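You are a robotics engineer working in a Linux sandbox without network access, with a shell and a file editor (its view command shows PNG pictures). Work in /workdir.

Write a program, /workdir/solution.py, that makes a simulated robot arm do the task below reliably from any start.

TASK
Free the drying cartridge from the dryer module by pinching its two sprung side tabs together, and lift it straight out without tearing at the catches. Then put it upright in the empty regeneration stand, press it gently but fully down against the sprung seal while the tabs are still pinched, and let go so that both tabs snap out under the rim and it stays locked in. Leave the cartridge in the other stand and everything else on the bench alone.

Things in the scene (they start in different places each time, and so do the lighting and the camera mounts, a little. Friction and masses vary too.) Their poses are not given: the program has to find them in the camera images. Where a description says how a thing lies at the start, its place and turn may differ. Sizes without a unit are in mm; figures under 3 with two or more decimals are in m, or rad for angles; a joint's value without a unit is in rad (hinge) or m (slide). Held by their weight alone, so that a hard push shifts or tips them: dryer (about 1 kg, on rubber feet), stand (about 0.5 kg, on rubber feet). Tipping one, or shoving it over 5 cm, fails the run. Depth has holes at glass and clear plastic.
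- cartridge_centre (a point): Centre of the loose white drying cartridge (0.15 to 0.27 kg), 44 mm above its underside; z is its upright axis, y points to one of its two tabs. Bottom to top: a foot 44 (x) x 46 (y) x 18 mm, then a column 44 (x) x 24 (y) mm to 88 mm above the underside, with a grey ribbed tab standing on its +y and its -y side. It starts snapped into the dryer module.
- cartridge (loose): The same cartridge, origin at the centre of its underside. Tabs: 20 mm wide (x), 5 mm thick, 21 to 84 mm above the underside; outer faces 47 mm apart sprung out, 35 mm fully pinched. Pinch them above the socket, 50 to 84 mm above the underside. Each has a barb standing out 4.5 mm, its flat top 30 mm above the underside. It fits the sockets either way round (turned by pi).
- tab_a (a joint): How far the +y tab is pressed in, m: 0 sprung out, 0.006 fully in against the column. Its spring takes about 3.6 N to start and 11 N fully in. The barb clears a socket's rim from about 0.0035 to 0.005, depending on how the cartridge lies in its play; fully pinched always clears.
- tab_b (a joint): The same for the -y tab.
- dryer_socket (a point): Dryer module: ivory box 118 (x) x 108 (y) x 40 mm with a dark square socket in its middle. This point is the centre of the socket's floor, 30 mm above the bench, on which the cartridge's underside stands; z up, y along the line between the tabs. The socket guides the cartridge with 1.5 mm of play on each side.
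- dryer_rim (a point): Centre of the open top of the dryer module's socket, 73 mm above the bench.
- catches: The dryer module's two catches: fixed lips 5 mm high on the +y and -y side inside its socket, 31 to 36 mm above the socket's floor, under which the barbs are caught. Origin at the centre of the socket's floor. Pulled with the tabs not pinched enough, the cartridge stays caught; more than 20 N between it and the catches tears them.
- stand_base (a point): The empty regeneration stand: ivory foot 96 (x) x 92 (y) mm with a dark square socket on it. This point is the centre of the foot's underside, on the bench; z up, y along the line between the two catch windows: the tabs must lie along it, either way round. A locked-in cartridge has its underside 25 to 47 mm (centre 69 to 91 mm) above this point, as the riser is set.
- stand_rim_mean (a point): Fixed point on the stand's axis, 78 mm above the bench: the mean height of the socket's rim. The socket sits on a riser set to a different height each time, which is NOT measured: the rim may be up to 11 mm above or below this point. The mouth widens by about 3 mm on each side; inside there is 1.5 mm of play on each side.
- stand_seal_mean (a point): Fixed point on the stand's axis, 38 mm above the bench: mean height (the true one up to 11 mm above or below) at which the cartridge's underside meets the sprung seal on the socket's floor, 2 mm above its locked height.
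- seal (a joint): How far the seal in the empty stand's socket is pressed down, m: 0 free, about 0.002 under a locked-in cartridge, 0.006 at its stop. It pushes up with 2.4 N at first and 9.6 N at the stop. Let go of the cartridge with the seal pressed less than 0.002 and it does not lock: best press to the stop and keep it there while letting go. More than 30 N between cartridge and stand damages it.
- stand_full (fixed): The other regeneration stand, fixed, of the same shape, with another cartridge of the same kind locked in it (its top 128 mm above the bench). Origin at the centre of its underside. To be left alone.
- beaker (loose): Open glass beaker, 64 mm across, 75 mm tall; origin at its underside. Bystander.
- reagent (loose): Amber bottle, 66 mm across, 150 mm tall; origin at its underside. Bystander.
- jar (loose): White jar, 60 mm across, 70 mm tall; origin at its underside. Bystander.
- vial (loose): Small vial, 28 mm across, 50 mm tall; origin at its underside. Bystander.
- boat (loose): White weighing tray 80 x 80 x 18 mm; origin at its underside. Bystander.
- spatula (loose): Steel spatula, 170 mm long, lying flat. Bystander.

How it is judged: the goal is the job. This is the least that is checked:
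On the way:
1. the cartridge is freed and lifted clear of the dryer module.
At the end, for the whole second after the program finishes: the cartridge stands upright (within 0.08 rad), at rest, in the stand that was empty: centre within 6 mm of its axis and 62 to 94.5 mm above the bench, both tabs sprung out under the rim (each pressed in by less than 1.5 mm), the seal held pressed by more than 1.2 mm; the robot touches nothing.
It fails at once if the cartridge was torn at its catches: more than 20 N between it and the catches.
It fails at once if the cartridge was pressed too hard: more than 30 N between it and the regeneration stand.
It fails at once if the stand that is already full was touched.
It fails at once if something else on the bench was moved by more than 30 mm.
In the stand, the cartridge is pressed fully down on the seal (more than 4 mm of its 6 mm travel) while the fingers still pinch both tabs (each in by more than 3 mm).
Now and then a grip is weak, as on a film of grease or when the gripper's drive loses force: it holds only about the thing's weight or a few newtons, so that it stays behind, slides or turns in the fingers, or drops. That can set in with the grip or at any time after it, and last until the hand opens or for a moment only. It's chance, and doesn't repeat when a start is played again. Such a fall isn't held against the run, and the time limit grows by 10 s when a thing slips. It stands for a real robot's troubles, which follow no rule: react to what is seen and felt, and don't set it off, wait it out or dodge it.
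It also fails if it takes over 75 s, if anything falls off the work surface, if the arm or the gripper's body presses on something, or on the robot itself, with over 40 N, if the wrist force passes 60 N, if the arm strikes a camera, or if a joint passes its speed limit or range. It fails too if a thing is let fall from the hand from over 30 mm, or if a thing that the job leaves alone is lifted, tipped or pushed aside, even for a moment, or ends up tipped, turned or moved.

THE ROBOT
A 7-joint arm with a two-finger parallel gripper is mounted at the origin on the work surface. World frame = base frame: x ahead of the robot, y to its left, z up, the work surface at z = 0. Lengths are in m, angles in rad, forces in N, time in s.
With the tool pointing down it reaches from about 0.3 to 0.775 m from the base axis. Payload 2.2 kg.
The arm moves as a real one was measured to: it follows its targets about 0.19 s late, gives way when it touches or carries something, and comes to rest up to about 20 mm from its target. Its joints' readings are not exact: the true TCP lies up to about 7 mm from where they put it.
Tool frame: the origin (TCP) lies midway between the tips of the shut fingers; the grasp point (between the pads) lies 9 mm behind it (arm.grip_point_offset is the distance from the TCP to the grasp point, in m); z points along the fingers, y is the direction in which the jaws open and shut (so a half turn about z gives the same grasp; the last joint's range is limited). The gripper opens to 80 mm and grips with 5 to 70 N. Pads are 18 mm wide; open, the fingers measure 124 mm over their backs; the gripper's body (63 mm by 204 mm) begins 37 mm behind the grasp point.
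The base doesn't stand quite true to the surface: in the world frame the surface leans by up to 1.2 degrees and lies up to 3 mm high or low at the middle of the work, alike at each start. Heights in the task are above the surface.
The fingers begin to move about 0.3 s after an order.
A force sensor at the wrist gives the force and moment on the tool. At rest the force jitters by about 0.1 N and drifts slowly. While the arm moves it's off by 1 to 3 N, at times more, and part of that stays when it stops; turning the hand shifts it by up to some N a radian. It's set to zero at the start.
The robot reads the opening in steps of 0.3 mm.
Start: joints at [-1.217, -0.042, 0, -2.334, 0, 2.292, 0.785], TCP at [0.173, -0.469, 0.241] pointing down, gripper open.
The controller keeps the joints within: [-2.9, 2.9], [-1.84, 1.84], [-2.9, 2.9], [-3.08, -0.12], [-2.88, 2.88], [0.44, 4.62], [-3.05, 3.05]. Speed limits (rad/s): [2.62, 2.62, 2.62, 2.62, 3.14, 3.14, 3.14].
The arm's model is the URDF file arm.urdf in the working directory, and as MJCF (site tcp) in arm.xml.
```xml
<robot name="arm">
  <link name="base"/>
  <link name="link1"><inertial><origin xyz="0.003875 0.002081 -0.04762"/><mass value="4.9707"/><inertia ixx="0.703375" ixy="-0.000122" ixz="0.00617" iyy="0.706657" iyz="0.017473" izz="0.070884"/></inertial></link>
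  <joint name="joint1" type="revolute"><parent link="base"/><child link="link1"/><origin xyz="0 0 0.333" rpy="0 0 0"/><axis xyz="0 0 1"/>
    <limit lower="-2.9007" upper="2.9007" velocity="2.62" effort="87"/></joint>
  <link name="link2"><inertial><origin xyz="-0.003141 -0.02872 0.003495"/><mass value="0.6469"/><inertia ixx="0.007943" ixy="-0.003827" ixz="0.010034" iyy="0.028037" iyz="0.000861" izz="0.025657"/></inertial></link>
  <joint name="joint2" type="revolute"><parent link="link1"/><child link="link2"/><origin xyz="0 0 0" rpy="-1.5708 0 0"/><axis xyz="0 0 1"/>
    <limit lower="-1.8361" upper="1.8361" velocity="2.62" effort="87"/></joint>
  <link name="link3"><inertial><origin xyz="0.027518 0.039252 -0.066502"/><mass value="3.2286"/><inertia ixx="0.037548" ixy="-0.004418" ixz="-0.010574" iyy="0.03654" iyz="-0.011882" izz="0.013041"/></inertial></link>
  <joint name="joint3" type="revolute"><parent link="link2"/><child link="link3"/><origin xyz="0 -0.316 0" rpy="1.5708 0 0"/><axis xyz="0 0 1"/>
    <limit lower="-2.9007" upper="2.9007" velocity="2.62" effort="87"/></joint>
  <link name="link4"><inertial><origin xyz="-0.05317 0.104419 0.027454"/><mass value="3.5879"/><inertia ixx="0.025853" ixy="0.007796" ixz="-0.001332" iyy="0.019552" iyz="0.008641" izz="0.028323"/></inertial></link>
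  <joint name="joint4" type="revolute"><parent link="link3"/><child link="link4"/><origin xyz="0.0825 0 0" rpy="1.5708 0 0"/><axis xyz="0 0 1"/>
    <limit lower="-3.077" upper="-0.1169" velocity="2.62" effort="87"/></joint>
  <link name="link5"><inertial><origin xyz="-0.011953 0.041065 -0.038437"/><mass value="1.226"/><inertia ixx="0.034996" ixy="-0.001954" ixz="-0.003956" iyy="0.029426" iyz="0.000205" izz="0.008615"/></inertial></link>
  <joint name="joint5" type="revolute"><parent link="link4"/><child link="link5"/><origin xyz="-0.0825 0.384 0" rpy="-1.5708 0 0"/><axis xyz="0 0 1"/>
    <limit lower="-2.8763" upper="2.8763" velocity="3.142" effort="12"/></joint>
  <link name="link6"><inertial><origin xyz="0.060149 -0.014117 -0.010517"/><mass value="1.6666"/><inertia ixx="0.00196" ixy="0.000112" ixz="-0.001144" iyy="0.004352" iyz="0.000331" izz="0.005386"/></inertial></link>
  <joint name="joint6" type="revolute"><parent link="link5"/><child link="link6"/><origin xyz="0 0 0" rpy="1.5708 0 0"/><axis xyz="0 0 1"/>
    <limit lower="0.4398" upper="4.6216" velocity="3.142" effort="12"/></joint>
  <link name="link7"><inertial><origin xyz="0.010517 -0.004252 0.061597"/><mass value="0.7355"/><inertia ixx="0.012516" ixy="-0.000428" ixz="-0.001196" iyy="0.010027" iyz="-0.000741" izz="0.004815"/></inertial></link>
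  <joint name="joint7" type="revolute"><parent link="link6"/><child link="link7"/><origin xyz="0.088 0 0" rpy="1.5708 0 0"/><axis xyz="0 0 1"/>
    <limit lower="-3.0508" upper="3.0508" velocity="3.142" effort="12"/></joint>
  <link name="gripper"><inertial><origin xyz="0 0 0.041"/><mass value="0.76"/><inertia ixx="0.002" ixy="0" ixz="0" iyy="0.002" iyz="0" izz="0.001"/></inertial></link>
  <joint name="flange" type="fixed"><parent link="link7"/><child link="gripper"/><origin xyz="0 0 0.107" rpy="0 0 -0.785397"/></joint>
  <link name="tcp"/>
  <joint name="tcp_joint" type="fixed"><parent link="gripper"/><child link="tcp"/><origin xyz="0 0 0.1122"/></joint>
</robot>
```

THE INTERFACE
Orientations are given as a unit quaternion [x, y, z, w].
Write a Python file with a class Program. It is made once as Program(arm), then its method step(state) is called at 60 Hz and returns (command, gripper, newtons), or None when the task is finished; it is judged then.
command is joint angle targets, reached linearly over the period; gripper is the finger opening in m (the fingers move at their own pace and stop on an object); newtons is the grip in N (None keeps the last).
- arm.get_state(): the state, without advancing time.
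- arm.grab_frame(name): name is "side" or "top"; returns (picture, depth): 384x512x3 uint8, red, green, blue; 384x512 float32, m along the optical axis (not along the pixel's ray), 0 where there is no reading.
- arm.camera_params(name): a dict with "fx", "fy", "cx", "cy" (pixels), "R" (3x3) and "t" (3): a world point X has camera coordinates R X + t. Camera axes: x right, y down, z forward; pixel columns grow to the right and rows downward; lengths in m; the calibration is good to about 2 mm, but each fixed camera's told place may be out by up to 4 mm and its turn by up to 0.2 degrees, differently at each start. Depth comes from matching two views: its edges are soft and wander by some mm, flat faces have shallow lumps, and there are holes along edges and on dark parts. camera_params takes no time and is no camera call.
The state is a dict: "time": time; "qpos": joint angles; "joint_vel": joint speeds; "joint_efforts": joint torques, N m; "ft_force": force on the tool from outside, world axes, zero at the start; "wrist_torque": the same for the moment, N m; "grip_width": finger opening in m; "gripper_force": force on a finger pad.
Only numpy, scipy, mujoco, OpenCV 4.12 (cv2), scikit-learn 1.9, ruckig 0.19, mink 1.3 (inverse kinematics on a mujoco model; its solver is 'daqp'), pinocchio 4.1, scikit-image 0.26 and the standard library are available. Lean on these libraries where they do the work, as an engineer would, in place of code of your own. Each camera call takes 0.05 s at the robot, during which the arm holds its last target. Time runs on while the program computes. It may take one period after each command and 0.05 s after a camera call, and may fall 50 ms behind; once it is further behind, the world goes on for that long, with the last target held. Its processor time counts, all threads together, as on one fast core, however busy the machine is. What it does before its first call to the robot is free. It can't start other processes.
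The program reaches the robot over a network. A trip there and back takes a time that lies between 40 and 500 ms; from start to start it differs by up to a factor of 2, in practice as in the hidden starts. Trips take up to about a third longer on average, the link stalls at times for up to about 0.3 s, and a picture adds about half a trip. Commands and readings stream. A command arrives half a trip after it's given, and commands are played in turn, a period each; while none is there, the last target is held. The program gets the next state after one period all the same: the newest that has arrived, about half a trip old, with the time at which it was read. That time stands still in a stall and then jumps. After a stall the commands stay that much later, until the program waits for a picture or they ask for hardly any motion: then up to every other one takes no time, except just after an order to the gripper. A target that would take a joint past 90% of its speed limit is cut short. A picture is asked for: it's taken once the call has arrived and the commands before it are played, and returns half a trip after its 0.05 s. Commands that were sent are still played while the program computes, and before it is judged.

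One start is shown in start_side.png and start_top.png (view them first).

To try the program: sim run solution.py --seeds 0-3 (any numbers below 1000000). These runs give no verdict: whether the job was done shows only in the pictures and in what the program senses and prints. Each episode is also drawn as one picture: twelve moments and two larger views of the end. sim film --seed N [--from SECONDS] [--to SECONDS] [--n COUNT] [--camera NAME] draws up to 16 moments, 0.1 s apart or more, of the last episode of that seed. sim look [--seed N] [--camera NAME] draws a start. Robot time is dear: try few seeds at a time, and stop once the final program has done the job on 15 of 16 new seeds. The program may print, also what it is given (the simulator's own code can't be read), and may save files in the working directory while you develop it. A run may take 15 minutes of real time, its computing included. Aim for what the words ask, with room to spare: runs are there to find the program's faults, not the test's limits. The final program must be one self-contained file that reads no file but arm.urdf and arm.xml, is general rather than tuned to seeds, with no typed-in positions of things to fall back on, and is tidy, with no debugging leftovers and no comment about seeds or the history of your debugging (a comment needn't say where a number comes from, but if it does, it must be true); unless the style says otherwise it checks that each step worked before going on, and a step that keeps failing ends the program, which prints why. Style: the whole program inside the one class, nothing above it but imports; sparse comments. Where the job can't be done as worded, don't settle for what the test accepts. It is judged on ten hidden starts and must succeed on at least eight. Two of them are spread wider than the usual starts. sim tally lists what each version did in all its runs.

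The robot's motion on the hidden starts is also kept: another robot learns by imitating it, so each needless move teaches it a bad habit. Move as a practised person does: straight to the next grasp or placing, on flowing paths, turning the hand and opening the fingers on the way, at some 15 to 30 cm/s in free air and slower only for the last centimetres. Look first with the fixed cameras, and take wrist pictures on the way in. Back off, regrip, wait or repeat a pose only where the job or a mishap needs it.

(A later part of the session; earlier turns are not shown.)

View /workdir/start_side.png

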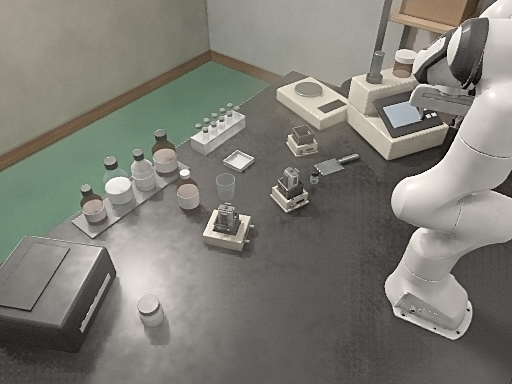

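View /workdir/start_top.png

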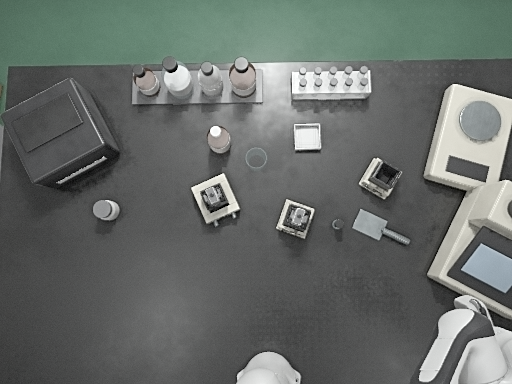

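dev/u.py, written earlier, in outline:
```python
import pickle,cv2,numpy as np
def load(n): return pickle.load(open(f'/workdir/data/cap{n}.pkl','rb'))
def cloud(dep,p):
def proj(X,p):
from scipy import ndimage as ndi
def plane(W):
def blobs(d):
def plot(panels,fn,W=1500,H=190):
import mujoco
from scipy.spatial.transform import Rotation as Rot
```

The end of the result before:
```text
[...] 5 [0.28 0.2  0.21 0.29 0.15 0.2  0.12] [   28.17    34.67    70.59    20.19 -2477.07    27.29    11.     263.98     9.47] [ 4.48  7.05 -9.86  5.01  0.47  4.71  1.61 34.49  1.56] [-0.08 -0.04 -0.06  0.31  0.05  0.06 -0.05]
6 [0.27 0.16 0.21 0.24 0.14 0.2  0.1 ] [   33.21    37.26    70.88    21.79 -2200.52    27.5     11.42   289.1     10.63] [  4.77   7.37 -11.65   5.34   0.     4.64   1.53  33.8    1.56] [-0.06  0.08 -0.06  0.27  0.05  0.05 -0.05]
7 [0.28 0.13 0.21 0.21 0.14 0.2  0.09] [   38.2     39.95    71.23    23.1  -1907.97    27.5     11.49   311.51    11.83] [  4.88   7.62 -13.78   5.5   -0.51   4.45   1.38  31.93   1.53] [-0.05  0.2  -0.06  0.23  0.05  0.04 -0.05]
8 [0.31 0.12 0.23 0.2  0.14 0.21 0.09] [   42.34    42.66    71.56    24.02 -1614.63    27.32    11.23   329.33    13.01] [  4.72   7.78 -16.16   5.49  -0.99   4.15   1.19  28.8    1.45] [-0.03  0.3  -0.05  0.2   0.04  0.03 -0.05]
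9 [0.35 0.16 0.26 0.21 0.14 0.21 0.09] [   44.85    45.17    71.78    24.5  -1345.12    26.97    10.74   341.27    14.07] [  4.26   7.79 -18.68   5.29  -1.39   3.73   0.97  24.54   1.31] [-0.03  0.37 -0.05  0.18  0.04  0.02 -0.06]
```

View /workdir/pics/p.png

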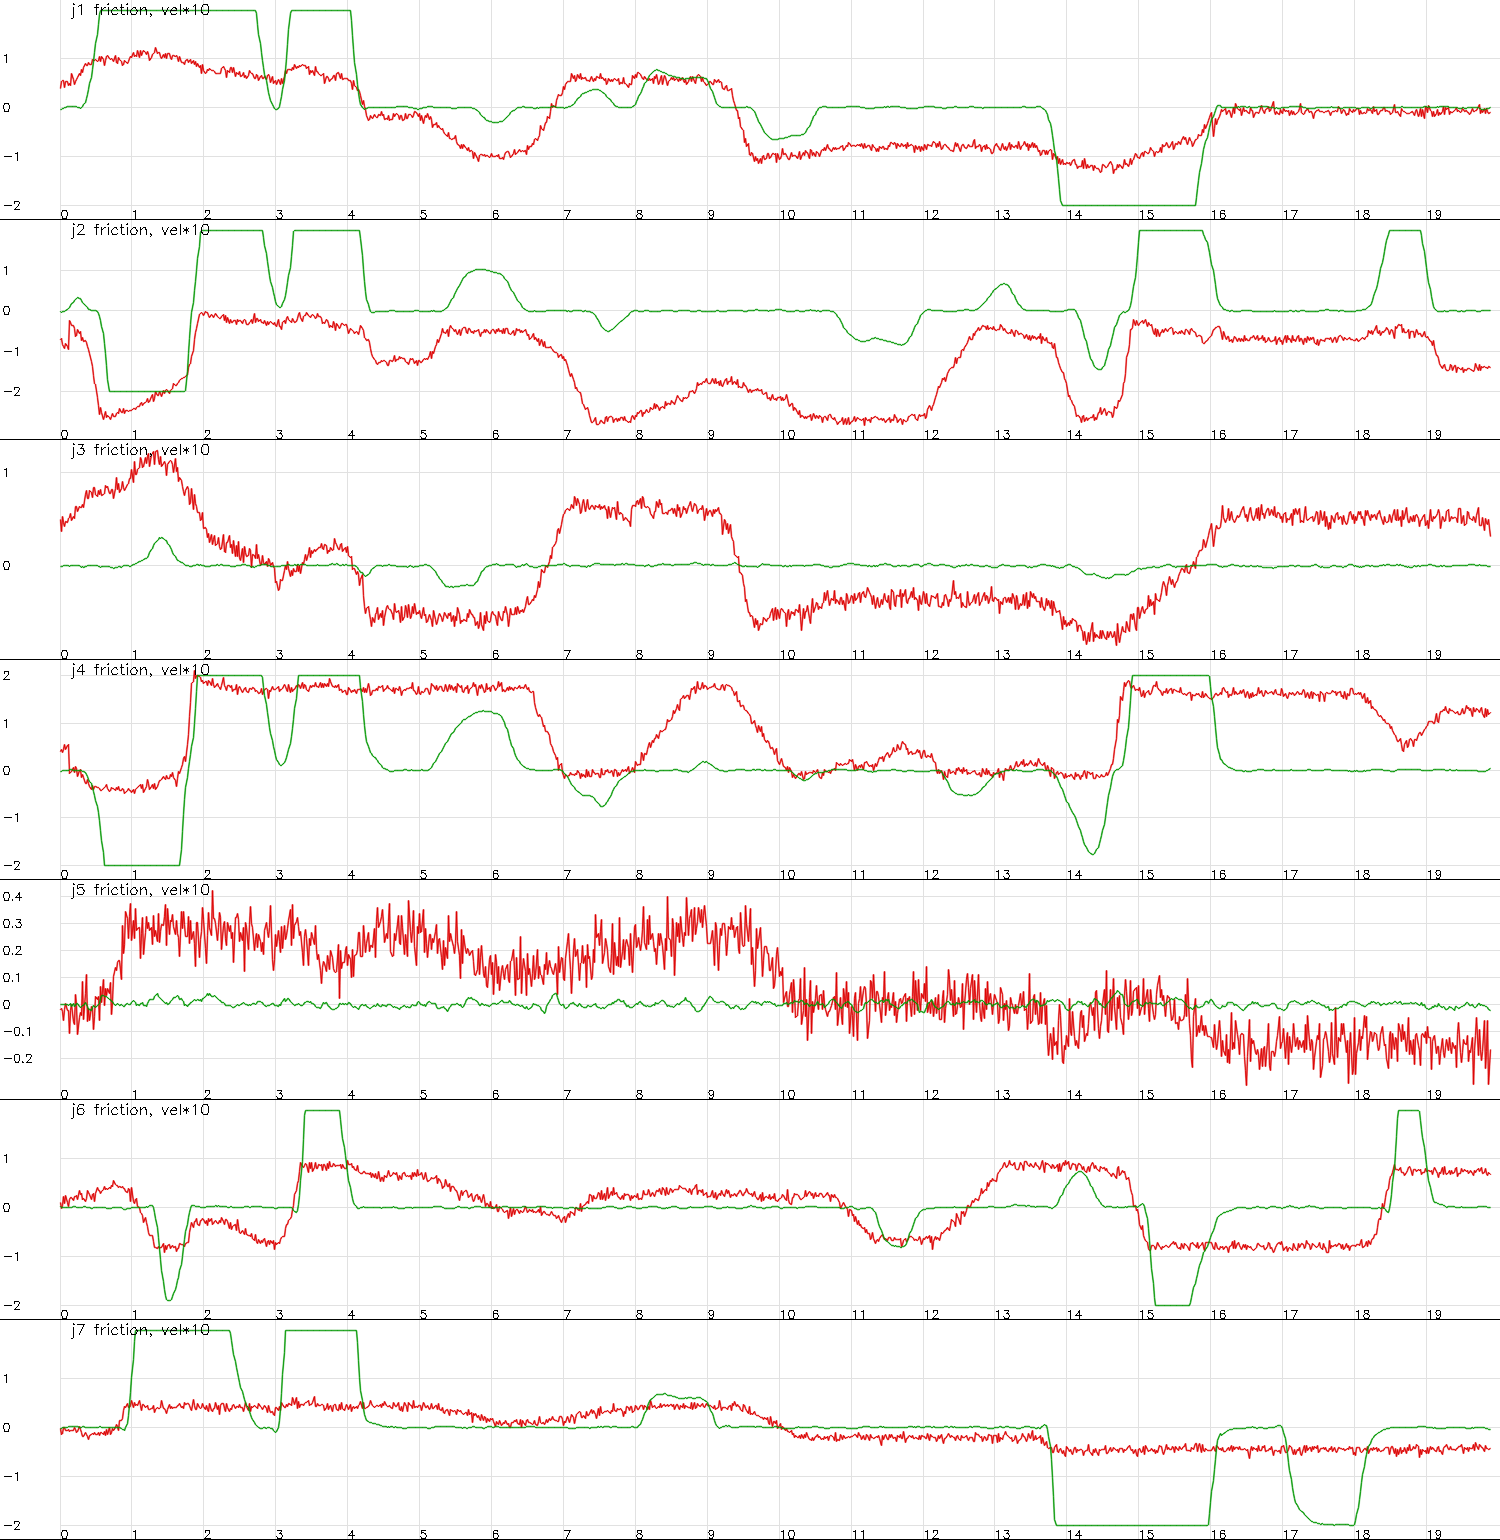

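```bash
cd /workdir; cat > dev/id2.py <<'E'
import sys; sys.path.insert(0,'dev')
from u import *
from scipy.signal import lfilter
np.set_printoptions(precision=2,suppress=True,linewidth=200)
log,pics,cp=pickle.load(open('data/sysid.pkl','rb'))
g=lambda k:np.array([l[k] for l in log])
t=np.arange(len(log))/60; q=g('qpos'); c=g('cmd'); v=g('joint_vel'); tau=g('joint_efforts'); T=g('time')
F=[fk(x) for x in q]; G=np.array([f[3] for f in F]); J=np.array([f[2] for f in F])
off=np.array([np.median((T-t)[max(i-8,0):i+8]) for i in range(len(t))])
for a in (0,.5,.7):
  cf=c[0]+lfilter([1-a],[1,-a],c-c[0],axis=0)
  for lag in np.arange(4,9.1,.5):
    A=[];b=[]
    for i in range(20,len(t)):
        if any(-8<=i-p[0]<20 for p in pics) or 540<i<600 or 950<i<1000: continue
        k=(T[i]-off[i])*60-lag; k0=int(k); cc=cf[k0]+(cf[k0+1]-cf[k0])*(k-k0)
        e=cc-q[i]; Jp,Jr=J[i][:3],J[i][3:]
        A.append(np.c_[np.diag(e),Jp.T@Jp@e,Jr.T@Jr@e,-np.diag(v[i]),-Jp.T@Jp@v[i],-Jr.T@Jr@v[i],np.eye(7)]); b.append(tau[i]-G[i])
    A=np.vstack(A); b=np.concatenate(b); x0=np.r_[40,30,50,25,35,25,10,400,15,4,6,5,5,3,2,1,37,2,np.zeros(7)]
    x=x0+np.linalg.solve(A.T@A+np.diag(.1/np.maximum(x0,1)**2),A.T@(b-A@x0)); r=(b-A@x).reshape(-1,7)
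    print(a,lag,round(r.std(),3),round((b-A@x0).reshape(-1,7).std(0).mean(),3),x[:9],x[9:18],x[18:])
E
python dev/id2.py
```

```text
0 4.0 0.241 1.068 [ 23.19  32.06  66.    16.76  34.15  27.1    9.91 233.65   7.46] [ 4.06  6.67 -4.03  4.07  2.49  4.65  1.56 34.09  1.37] [-0.11 -0.18 -0.07  0.32  0.04  0.08 -0.03]
0 4.5 0.229 0.95 [ 25.45  33.29  66.13  17.69  34.19  27.4   10.38 246.67   7.96] [ 4.27  6.86 -4.44  4.33  2.45  4.69  1.58 34.41  1.39] [-0.11 -0.12 -0.07  0.31  0.04  0.07 -0.04]
0 5.0 0.217 0.833 [ 28.01  34.58  66.32  18.62  34.22  27.66  10.81 259.97   8.5 ] [ 4.49  7.05 -4.92  4.58  2.41  4.72  1.59 34.55  1.41] [-0.1  -0.06 -0.06  0.29  0.04  0.07 -0.04]
0 5.5 0.206 0.718 [ 30.72  35.91  66.52  19.51  34.26  27.87  11.17 273.03   9.07] [ 4.69  7.23 -5.46  4.79  2.37  4.72  1.57 34.44  1.42] [-0.09  0.01 -0.06  0.27  0.04  0.06 -0.04]
0 6.0 0.197 0.604 [ 33.68  37.3   66.76  20.36  34.29  28.01  11.45 285.95   9.68] [ 4.88  7.4  -6.1   4.98  2.32  4.69  1.54 34.08  1.43] [-0.08  0.07 -0.06  0.25  0.04  0.06 -0.04]
0 6.5 0.19 0.494 [ 36.68  38.72  66.97  21.14  34.34  28.1   11.64 298.13  10.3 ] [ 5.03  7.56 -6.78  5.13  2.28  4.63  1.5  33.41  1.43] [-0.07  0.13 -0.06  0.23  0.04  0.05 -0.04]
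0 7.0 0.186 0.39 [ 39.8   40.18  67.22  21.84  34.38  28.12  11.73 309.69  10.96] [ 5.15  7.71 -7.54  5.23  2.23  4.54  1.43 32.45  1.42] [-0.06  0.2  -0.05  0.22  0.04  0.05 -0.05]
0 7.5 0.186 0.297 [ 42.75  41.64  67.42  22.44  34.42  28.08  11.72 320.04  11.62] [ 5.19  7.83 -8.34  5.29  2.18  4.42  1.35 31.16  1.4 ] [-0.05  0.25 -0.05  0.2   0.04  0.04 -0.05]
0 8.0 0.189 0.234 [ 45.59  43.12  67.63  22.94  34.46  27.97  11.61 329.27  12.29] [ 5.17  7.93 -9.2   5.3   2.13  4.27  1.25 29.56  1.37] [-0.04  0.31 -0.05  0.19  0.04  0.03 -0.05]
0 8.5 0.197 0.241 [ 48.02  44.55  67.75  23.3   34.5   27.81  11.43 336.93  12.93] [  5.06   8.   -10.07   5.25   2.09   4.09   1.15  27.65   1.33] [-0.03  0.36 -0.05  0.18  0.04  0.03 -0.05]
0 9.0 0.208 0.306 [ 50.1   45.93  67.87  23.55  34.54  27.59  11.17 343.17  13.57] [  4.87   8.02 -10.97   5.16   2.05   3.88   1.04  25.47   1.28] [-0.02  0.4  -0.05  0.17  0.04  0.02 -0.05]
0.5 4.0 0.218 0.833 [ 27.36  34.52  66.3   18.52  34.21  27.69  10.73 257.95   8.4 ] [ 4.37  7.01 -4.79  4.52  2.43  4.68  1.57 34.21  1.39] [-0.1  -0.06 -0.06  0.29  0.04  0.07 -0.04]
0.5 4.5 0.207 0.718 [ 29.98  35.85  66.49  19.41  34.25  27.9   11.1  270.95   8.95] [ 4.57  7.19 -5.32  4.74  2.38  4.68  1.56 34.11  1.41] [-0.09 -0.   -0.06  0.27  0.04  0.06 -0.04]
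0.5 5.0 0.197 0.604 [ 32.86  37.23  66.71  20.26  34.29  28.06  11.4  283.84   9.55] [ 4.75  7.36 -5.93  4.92  2.34  4.66  1.53 33.77  1.41] [-0.08  0.06 -0.06  0.25  0.04  0.06 -0.04]
0.5 5.5 0.19 0.494 [ 35.8   38.64  66.91  21.03  34.33  28.16  11.6  296.06  10.16] [ 4.9   7.52 -6.59  5.07  2.29  4.6   1.48 33.12  1.41] [-0.07  0.13 -0.06  0.24  0.04  0.05 -0.04]
0.5 6.0 0.186 0.39 [ 38.87  40.1   67.14  21.74  34.37  28.18  11.71 307.69  10.81] [ 5.02  7.67 -7.33  5.18  2.25  4.52  1.42 32.19  1.4 ] [-0.06  0.19 -0.05  0.22  0.04  0.05 -0.05]
0.5 6.5 0.185 0.297 [ 41.81  41.55  67.31  22.34  34.41  28.15  11.73 318.15  11.46] [ 5.07  7.79 -8.1   5.24  2.2   4.4   1.34 30.93  1.39] [-0.05  0.25 -0.05  0.21  0.04  0.04 -0.05]
0.5 7.0 0.187 0.233 [ 44.67  43.02  67.48  22.85  34.45  28.05  11.64 327.58  12.12] [ 5.06  7.89 -8.94  5.25  2.15  4.26  1.25 29.37  1.36] [-0.04  0.3  -0.05  0.19  0.04  0.04 -0.05]
0.5 7.5 0.194 0.24 [ 47.17  44.44  67.57  23.23  34.49  27.9   11.48 335.5   12.76] [ 4.96  7.95 -9.79  5.21  2.11  4.08  1.15 27.5   1.32] [-0.03  0.35 -0.05  0.18  0.04  0.03 -0.05]
0.5 8.0 0.204 0.305 [ 49.36  45.82  67.65  23.49  34.53  27.69  11.24 342.06  13.4 ] [  4.79   7.97 -10.67   5.12   2.07   3.87   1.04  25.37   1.26] [-0.03  0.4  -0.05  0.17  0.04  0.03 -0.05]
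0.5 8.5 0.216 0.392 [ 51.03  47.1   67.6   23.62  34.57  27.44  10.96 346.99  13.99] [  4.54   7.94 -11.53   4.99   2.04   3.64   0.93  22.99   1.2 ] [-0.02  0.43 -0.04  0.17  0.03  0.02 -0.05]
0.5 9.0 0.231 0.49 [ 52.27  48.25  67.51  23.64  34.6   27.13  10.63 350.48  14.56] [  4.21   7.87 -12.41   4.81   2.01   3.39   0.82  20.42   1.12] [-0.02  0.47 -0.04  0.16  0.03  0.02 -0.05]
0.7 4.0 0.195 0.531 [ 32.53  37.95  66.58  20.49  34.29  28.25  11.4  285.67   9.57] [ 4.52  7.35 -5.85  4.86  2.35  4.53  1.47 32.46  1.36] [-0.08  0.08 -0.06  0.25  0.04  0.06 -0.04]
0.7 4.5 0.188 0.425 [ 35.34  39.36  66.71  21.22  34.33  28.33  11.6  297.49  10.16] [ 4.63  7.49 -6.49  4.99  2.31  4.47  1.42 31.68  1.36] [-0.07  0.14 -0.06  0.24  0.04  0.05 -0.04]
0.7 5.0 0.184 0.326 [ 38.29  40.81  66.86  21.88  34.37  28.34  11.7  308.73  10.79] [ 4.72  7.62 -7.2   5.07  2.27  4.37  1.35 30.63  1.34] [-0.06  0.2  -0.05  0.22  0.04  0.05 -0.05]
0.7 5.5 0.183 0.248 [ 41.11  42.25  66.93  22.44  34.41  28.3   11.72 318.81  11.42] [ 4.74  7.72 -7.94  5.11  2.22  4.25  1.27 29.27  1.32] [-0.05  0.26 -0.05  0.21  0.04  0.04 -0.05]
0.7 6.0 0.186 0.226 [ 43.88  43.69  66.99  22.9   34.44  28.19  11.64 327.91  12.06] [ 4.71  7.8  -8.73  5.11  2.18  4.09  1.18 27.63  1.29] [-0.04  0.31 -0.05  0.19  0.04  0.04 -0.05]
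0.7 6.5 0.192 0.278 [ 46.34  45.07  66.94  23.23  34.48  28.03  11.5  335.54  12.68] [ 4.6   7.83 -9.53  5.05  2.14  3.91  1.09 25.69  1.24] [-0.04  0.36 -0.05  0.18  0.04  0.03 -0.05]
0.7 7.0 0.202 0.36 [ 48.57  46.4   66.86  23.45  34.52  27.81  11.28 341.94  13.3 ] [  4.43   7.83 -10.37   4.95   2.1    3.7    0.98  23.52   1.19] [-0.03  0.4  -0.04  0.17  0.04  0.03 -0.05]
0.7 7.5 0.213 0.454 [ 50.35  47.61  66.64  23.55  34.55  27.56  11.02 346.8   13.88] [  4.18   7.78 -11.18   4.8    2.07   3.46   0.87  21.12   1.12] [-0.02  0.44 -0.04  0.17  0.03  0.02 -0.05]
0.7 8.0 0.227 0.556 [ 51.8   48.68  66.36  23.54  34.59  27.25  10.71 350.35  14.44] [  3.87   7.67 -12.01   4.62   2.05   3.21   0.77  18.54   1.04] [-0.02  0.47 -0.04  0.16  0.03  0.02 -0.05]
0.7 8.5 0.242 0.662 [ 52.83  49.58  65.91  23.42  34.61  26.91  10.4  352.53  14.94] [  3.51   7.51 -12.79   4.4    2.03   2.94   0.66  15.82   0.95] [-0.01  0.49 -0.03  0.16  0.03  0.01 -0.05]
0.7 9.0 0.258 0.772 [ 53.56  50.27  65.38  23.21  34.64  26.54  10.06 353.54  15.43] [  3.1    7.29 -13.55   4.16   2.02   2.65   0.56  13.     0.85] [-0.01  0.51 -0.03  0.15  0.03  0.01 -0.05]
```

```bash
cd /workdir; cat > dev/vis.py <<'E'
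import sys; sys.path.insert(0,'dev')
from u import *
from scipy.optimize import least_squares
SG=np.array([[-1,-1],[1,-1],[1,1],[-1,1]])
FAC=np.array([np.roll(np.c_[np.full(4,s),SG[::s]],a,1) for a in range(3) for s in (-1,1)],float)
def frame(pl,x,y,yaw,h=0):
    n=np.array([-pl[0],-pl[1],1]); n/=np.linalg.norm(n)
    R=Rot.from_rotvec(np.cross([0,0,1],n)).as_matrix()@Rot.from_euler('z',yaw).as_matrix()
    return np.array([x,y,pl@[x,y,1]])+h*n,R
def cover(cam,boxes,p,R,uv):
    eye=R.T@(-cam['t']@cam['R']-p)*1e3; cols=np.ones((1,len(uv)),np.float32)
    for x,y,sx,sy,z0,z1 in boxes:
        c=np.array([x,y,(z0+z1)/2]); hs=np.array([sx,sy,z1-z0])/2
        vis=[f for f in range(6) if (eye-c)[f//2]*(f%2*2-1)>hs[f//2] and np.delete(hs,f//2).all()]
        if not vis: continue
        Q=proj((c+FAC[vis]*hs)/1e3@R.T+p,cam); E=np.roll(Q,-1,1)-Q
        N=np.stack([E[...,1],-E[...,0]],-1)/np.linalg.norm(E,axis=-1,keepdims=True)
        s=np.tanh(1.6*(N.astype(np.float32)@uv.T-(N*Q).sum(-1,keepdims=True).astype(np.float32)))
        cv=np.maximum(s[:,0]+s[:,2],0)*np.maximum(s[:,1]+s[:,3],0)/4
        cols=np.vstack([cols*np.maximum(1-cv.sum(0),0),cv])
    return cols.T
def stand(rim,s):
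    return [(0,0,s[0],s[1],s[2],s[3]),(0,0,s[4],s[5],s[3],s[6]),(-s[4]/2,s[7],0,s[8],s[9],s[10]),(0,0,s[11],s[12],s[6],rim-s[13]),(0,0,s[14],s[15],rim-s[13],rim),(0,0,s[16],s[17],rim,rim)]
S0=np.array([96,92,1,7,86,82,40,-12,28,17,25,58,60,5,64,66,54,56.])
def dryer(s):
    return [(0,0,s[0],s[1],s[2],s[3]),(-s[0]/2,0,0,s[4],s[5],s[6]),(0,0,s[7],s[8],s[3],s[9]),(0,0,s[10],s[11],s[9],73),(0,-21,20,5,73,114),(0,0,44,24,73,118),(0,21,20,5,73,114)]
D0=np.array([118,108,1,40,30,16,24,58,60,68,64,66.])
def setup(cam,gray,boxes,p,R,m=3):
    pts=np.array([[x+i*sx/2,y+j*sy/2,z] for x,y,sx,sy,z0,z1 in boxes for i,j in SG for z in (z0,z1)])
    mask=np.zeros(gray.shape,np.uint8); cv2.fillConvexPoly(mask,cv2.convexHull(proj(pts/1e3@R.T+p,cam).round().astype(np.int32)),1)
    v,u=np.nonzero(cv2.dilate(mask,np.ones((2*m+1,)*2))); I=gray[v,u]
    return np.c_[u,v].astype(np.float32),I/np.percentile(I,90)
def resid(A,I):
    w=np.ones(len(I)); A=A.astype(float); reg=.05*np.eye(A.shape[1])
    for _ in range(3):
        Aw=A.T*w; r=I-A@np.linalg.solve(Aw@A+reg,Aw@I+.05*.5); w=1/(1+(r/.12)**2)
    return r
def gray(im): return cv2.GaussianBlur(im.astype(np.float32).mean(-1),(0,0),.6)
E
cat > dev/cal.py <<'E'
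from vis import *
import time
np.set_printoptions(precision=1,suppress=True,linewidth=200)
kind=sys.argv[1]; S=(S0 if kind=='s' else D0).copy()
model=(lambda x,S:stand(x[3],S)) if kind=='s' else (lambda x,S:dryer(S))
obs=[]
for n in range(12):
    d=load(n); pl,b=blobs(d); pl=np.array([-.0185,-.0047,.002+.0185*.5])
    e=[x for x in b if (x[6]<x[5]-15 and x[5]<100 if kind=='s' else min(x[2:4])>105)][0]
    for c in ('top','side'): obs.append(dict(n=n,cam=d[c+'_p'],g=gray(np.mean([f[0] for f in d[c]],0)),x=np.array([e[0],e[1],e[4],e[5]+8.]),x0=np.array([e[0],e[1],e[4],e[5]+8.]),pl=pl))
fr=lambda o,x:frame(o['pl'],x[0]/1e3,x[1]/1e3,np.radians(x[2]))
def res(o,x,S):
    r=resid(cover(o['cam'],model(x,S),*fr(o,x),o['uv']),o['I']); return np.r_[np.sign(r)*.12*np.sqrt(np.log1p((r/.12)**2)),(x[3]-o['x0'][3])*.01]
def jac(f,x,h=.3):
    r=f(x); return r,np.array([(f(x+h*e)-r)/h for e in np.eye(len(x))]).T
Sp=S.copy()
for it in range(9):
    H=np.eye(len(S))*.05; g=.05*(S-Sp); tot=0
    for o in obs:
        o['uv'],o['I']=setup(o['cam'],o['g'],model(o['x'],S),*fr(o,o['x']))
        for k in range(8 if it==0 else 3):
            r,J=jac(lambda x:res(o,x,S),o['x']); o['x']=o['x']-np.clip(np.linalg.solve(J.T@J+1e-4*np.eye(4),J.T@r),-3,3)
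        r,Js=jac(lambda s:res(o,o['x'],s),S); Js-=J@np.linalg.solve(J.T@J+1e-4*np.eye(4),J.T@Js); H+=Js.T@Js; g+=Js.T@r; tot+=r@r
    S=S-np.linalg.solve(H,g); print(round(tot,1),S)
for a,b in zip(obs[::2],obs[1::2]): print(a['n'],a['x'],a['x']-a['x0'],b['x']-a['x'])
T=[]
for o in obs[:12]:
    r=resid(cover(o['cam'],model(o['x'],S),*fr(o,o['x']),o['uv']),o['I']); u,v=(o['uv']-o['uv'].min(0)).astype(int).T
    im=np.zeros((3,80,80)); im[0,v,u]=o['I']; im[1,v,u]=o['I']-r; im[2,v,u]=.5+r*2; T.append(np.hstack(im[:,:66,:60]))
cv2.imwrite(f'pics/cal_{kind}.png',cv2.resize(np.clip(np.vstack([np.hstack(T[i:i+2]) for i in range(0,12,2)])*220,0,255).astype(np.uint8),None,fx=4,fy=4,interpolation=cv2.INTER_CUBIC))
E
export OMP_NUM_THREADS=1 OPENBLAS_NUM_THREADS=1; (time python dev/cal.py s 2>&1 | grep -v -i -e warn -e ret) > /tmp/s.txt 2>&1 & python dev/cal.py d 2>&1 | grep -v -i -e warn -e ret; wait; cat /tmp/s.txt
```

View /workdir/pics/cal_s.png

View /workdir/pics/cal_d.png

```text
372.5 [118.8 108.9   4.7  40.1  30.1  18.3  26.7  60.3  61.6  69.   64.5  65.5]
338.6 [119.1 109.2   4.7  39.9  29.9  18.6  28.1  62.4  62.5  68.7  64.7  64.9]
328.2 [119.3 109.3   4.6  39.9  29.9  18.8  28.9  64.1  62.9  68.5  64.7  64.6]
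320.5 [119.3 109.3   4.5  39.8  29.8  18.9  29.4  65.7  63.2  68.3  64.4  64.3]
314.0 [119.4 109.3   4.4  39.7  29.8  18.9  29.5  67.3  63.3  68.   63.5  64.3]
307.0 [119.4 109.4   4.4  39.7  29.8  18.9  29.7  68.8  63.2  67.1  62.2  64.4]
300.2 [119.5 109.4   4.4  39.6  29.8  19.   29.7  69.8  63.2  65.7  61.2  64.6]
295.1 [119.5 109.4   4.4  39.7  29.8  19.   29.7  70.5  63.1  64.4  60.7  64.8]
291.1 [119.5 109.4   4.4  39.7  29.8  19.   29.8  70.9  63.1  63.6  60.3  64.9]
0 [489.  266.5 -33.5 121.6] [-2.3  1.3  3.6  0. ] [-7.8  0.   0.2  0. ]
1 [440.3 361.2  31.1 121.7] [-0.5  0.4  3.1  0. ] [ 1.2 -7.5 -0.2  0. ]
2 [545.3 146.9   5.7 122.8] [-1.8  0.4  4.2  0. ] [ 0.2 -0.   0.1  0. ]
3 [499.6 127.2 -29.  120.9] [ 0.7 -3.   1.8  0. ] [0.9 4.  0.5 0. ]
4 [532.8 137.6 -28.  122.8] [-1.7 -5.6  4.3  0. ] [1.4 3.5 0.3 0. ]
5 [542.5 321.  -18.3 123.4] [-1.   0.4  0.2  0. ] [ 3.   3.7 -0.5  0. ]
6 [579.2 275.2  -8.4 123.5] [-3.7 -0.2 -1.2  0. ] [ 4.8  0.9 -0.5  0. ]
7 [481.2 324.2 -14.9 123.5] [ 0.4 -5.6 -2.1  0. ] [ 0.8 -0.5  0.1  0. ]
8 [457.2 277.4  19.8 123.3] [-1.2 -1.8 -0.9  0. ] [-2.8 -4.1  0.5  0. ]
9 [526.4 146.1 -24.4 121.4] [-0.9 -0.1  0.7  0. ] [-2.7  6.2  0.   0. ]
10 [638.7 237.8  19.2 122.2] [ 0.3 -2.4  3.4  0. ] [-8.9  6.9  0.2  0. ]
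11 [563.1 252.  -32.3 123.4] [-1.8 -1.3 -1.4  0. ] [ 8.2 -0.1 -0.1  0. ]
196.9 [ 96.2  92.4  -0.9   6.   85.9  82.8  39.8 -12.   28.5  16.4  25.4  60.6  61.9   5.   64.   65.9  52.9  54.7]
188.1 [ 96.2  92.4  -1.7   6.4  85.5  83.2  40.6 -12.2  28.4  16.9  26.1  62.3  62.6   5.   63.7  65.7  52.   53.9]
179.5 [ 96.4  92.4  -2.6   5.8  85.3  83.6  40.5 -12.3  28.4  16.5  25.8  63.5  63.1   4.9  63.6  65.8  51.4  53.5]
174.5 [ 96.4  92.2  -1.7   6.8  85.   83.8  41.8 -12.3  28.4  17.4  27.   64.3  63.3   4.9  63.4  66.   51.1  53.3]
171.5 [ 96.4  92.2  -1.8   6.5  84.9  84.   41.8 -12.3  28.5  17.1  26.8  64.8  63.6   5.1  63.3  66.1  50.9  53.3]
170.6 [ 96.3  92.2  -0.6   7.   84.8  84.1  42.6 -12.4  28.5  17.8  27.4  65.1  63.7   5.3  63.2  66.2  50.8  53.2]
169.0 [ 96.3  92.3  -0.8   6.2  84.8  84.3  41.9 -12.3  28.5  17.1  26.6  65.3  63.8   5.5  63.3  66.3  50.8  53.3]
165.3 [ 96.4  92.2  -0.5   6.6  84.8  84.4  42.4 -12.4  28.6  17.2  27.   65.4  63.9   5.6  63.3  66.3  50.8  53.3]
163.2 [ 96.4  92.1  -0.5   7.2  84.7  84.4  43.1 -12.4  28.6  17.8  27.7  65.4  63.9   5.7  63.3  66.3  50.7  53.2]
0 [ 602.9 -224.6  -34.1   86.9] [-5.1  3.7 -3.7  8.5] [-8.9  3.9 -0.1 -6.7]
1 [481.5 -29.5   2.6  86. ] [-2.7  0.6  0.6 14.8] [ 1.3 -5.6  0.3 -8.1]
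2 [ 561.5 -273.8    1.3   94.4] [ 2.5  4.6 -5.  13.5] [  0.4  -1.   -0.2 -10.1]
3 [469.  -98.6  -1.   95. ] [-3.8 -0.3 -0.1 13.4] [ 1.4  6.1  0.1 -5.3]
4 [ 523.5 -357.   -24.1   86.9] [ 1.2  7.3 -3.3  8.2] [ 2.   5.7  0.  -2.6]
5 [507.1 -65.8 -15.   87.9] [-0.6  2.6  1.   6.6] [ 2.7  4.2 -0.1 -0.1]
6 [ 496.8 -181.4   24.3   71.9] [0.7 0.6 0.5 2.8] [1.8 0.6 1.1 1.1]
7 [ 585.8 -307.5  -18.3   84.3] [-2.1  4.2 -1.2  8.3] [ 1.9  1.1  0.4 -4.4]
8 [ 558.1 -287.3  -16.3   90.7] [ 0.6  6.   5.5 12.3] [-1.7 -4.   0.2 -7.8]
9 [444.6  -0.5 -11.3 114.1] [-3.7  3.4 -0.5 36.3] [ -2.1   7.3   0.4 -27.7]
10 [ 606.5 -179.7  -29.9   87.2] [-1.4  5.9  3.8  9.1] [-7.4 11.3  0.5 -3.6]
11 [492.7 -11.4   0.7  66.1] [-3.1 -2.1  1.9 -8.1] [ 7.2  1.4  0.8 16.1]

real	0m33.332s
user	0m32.762s
sys	0m0.425s
```

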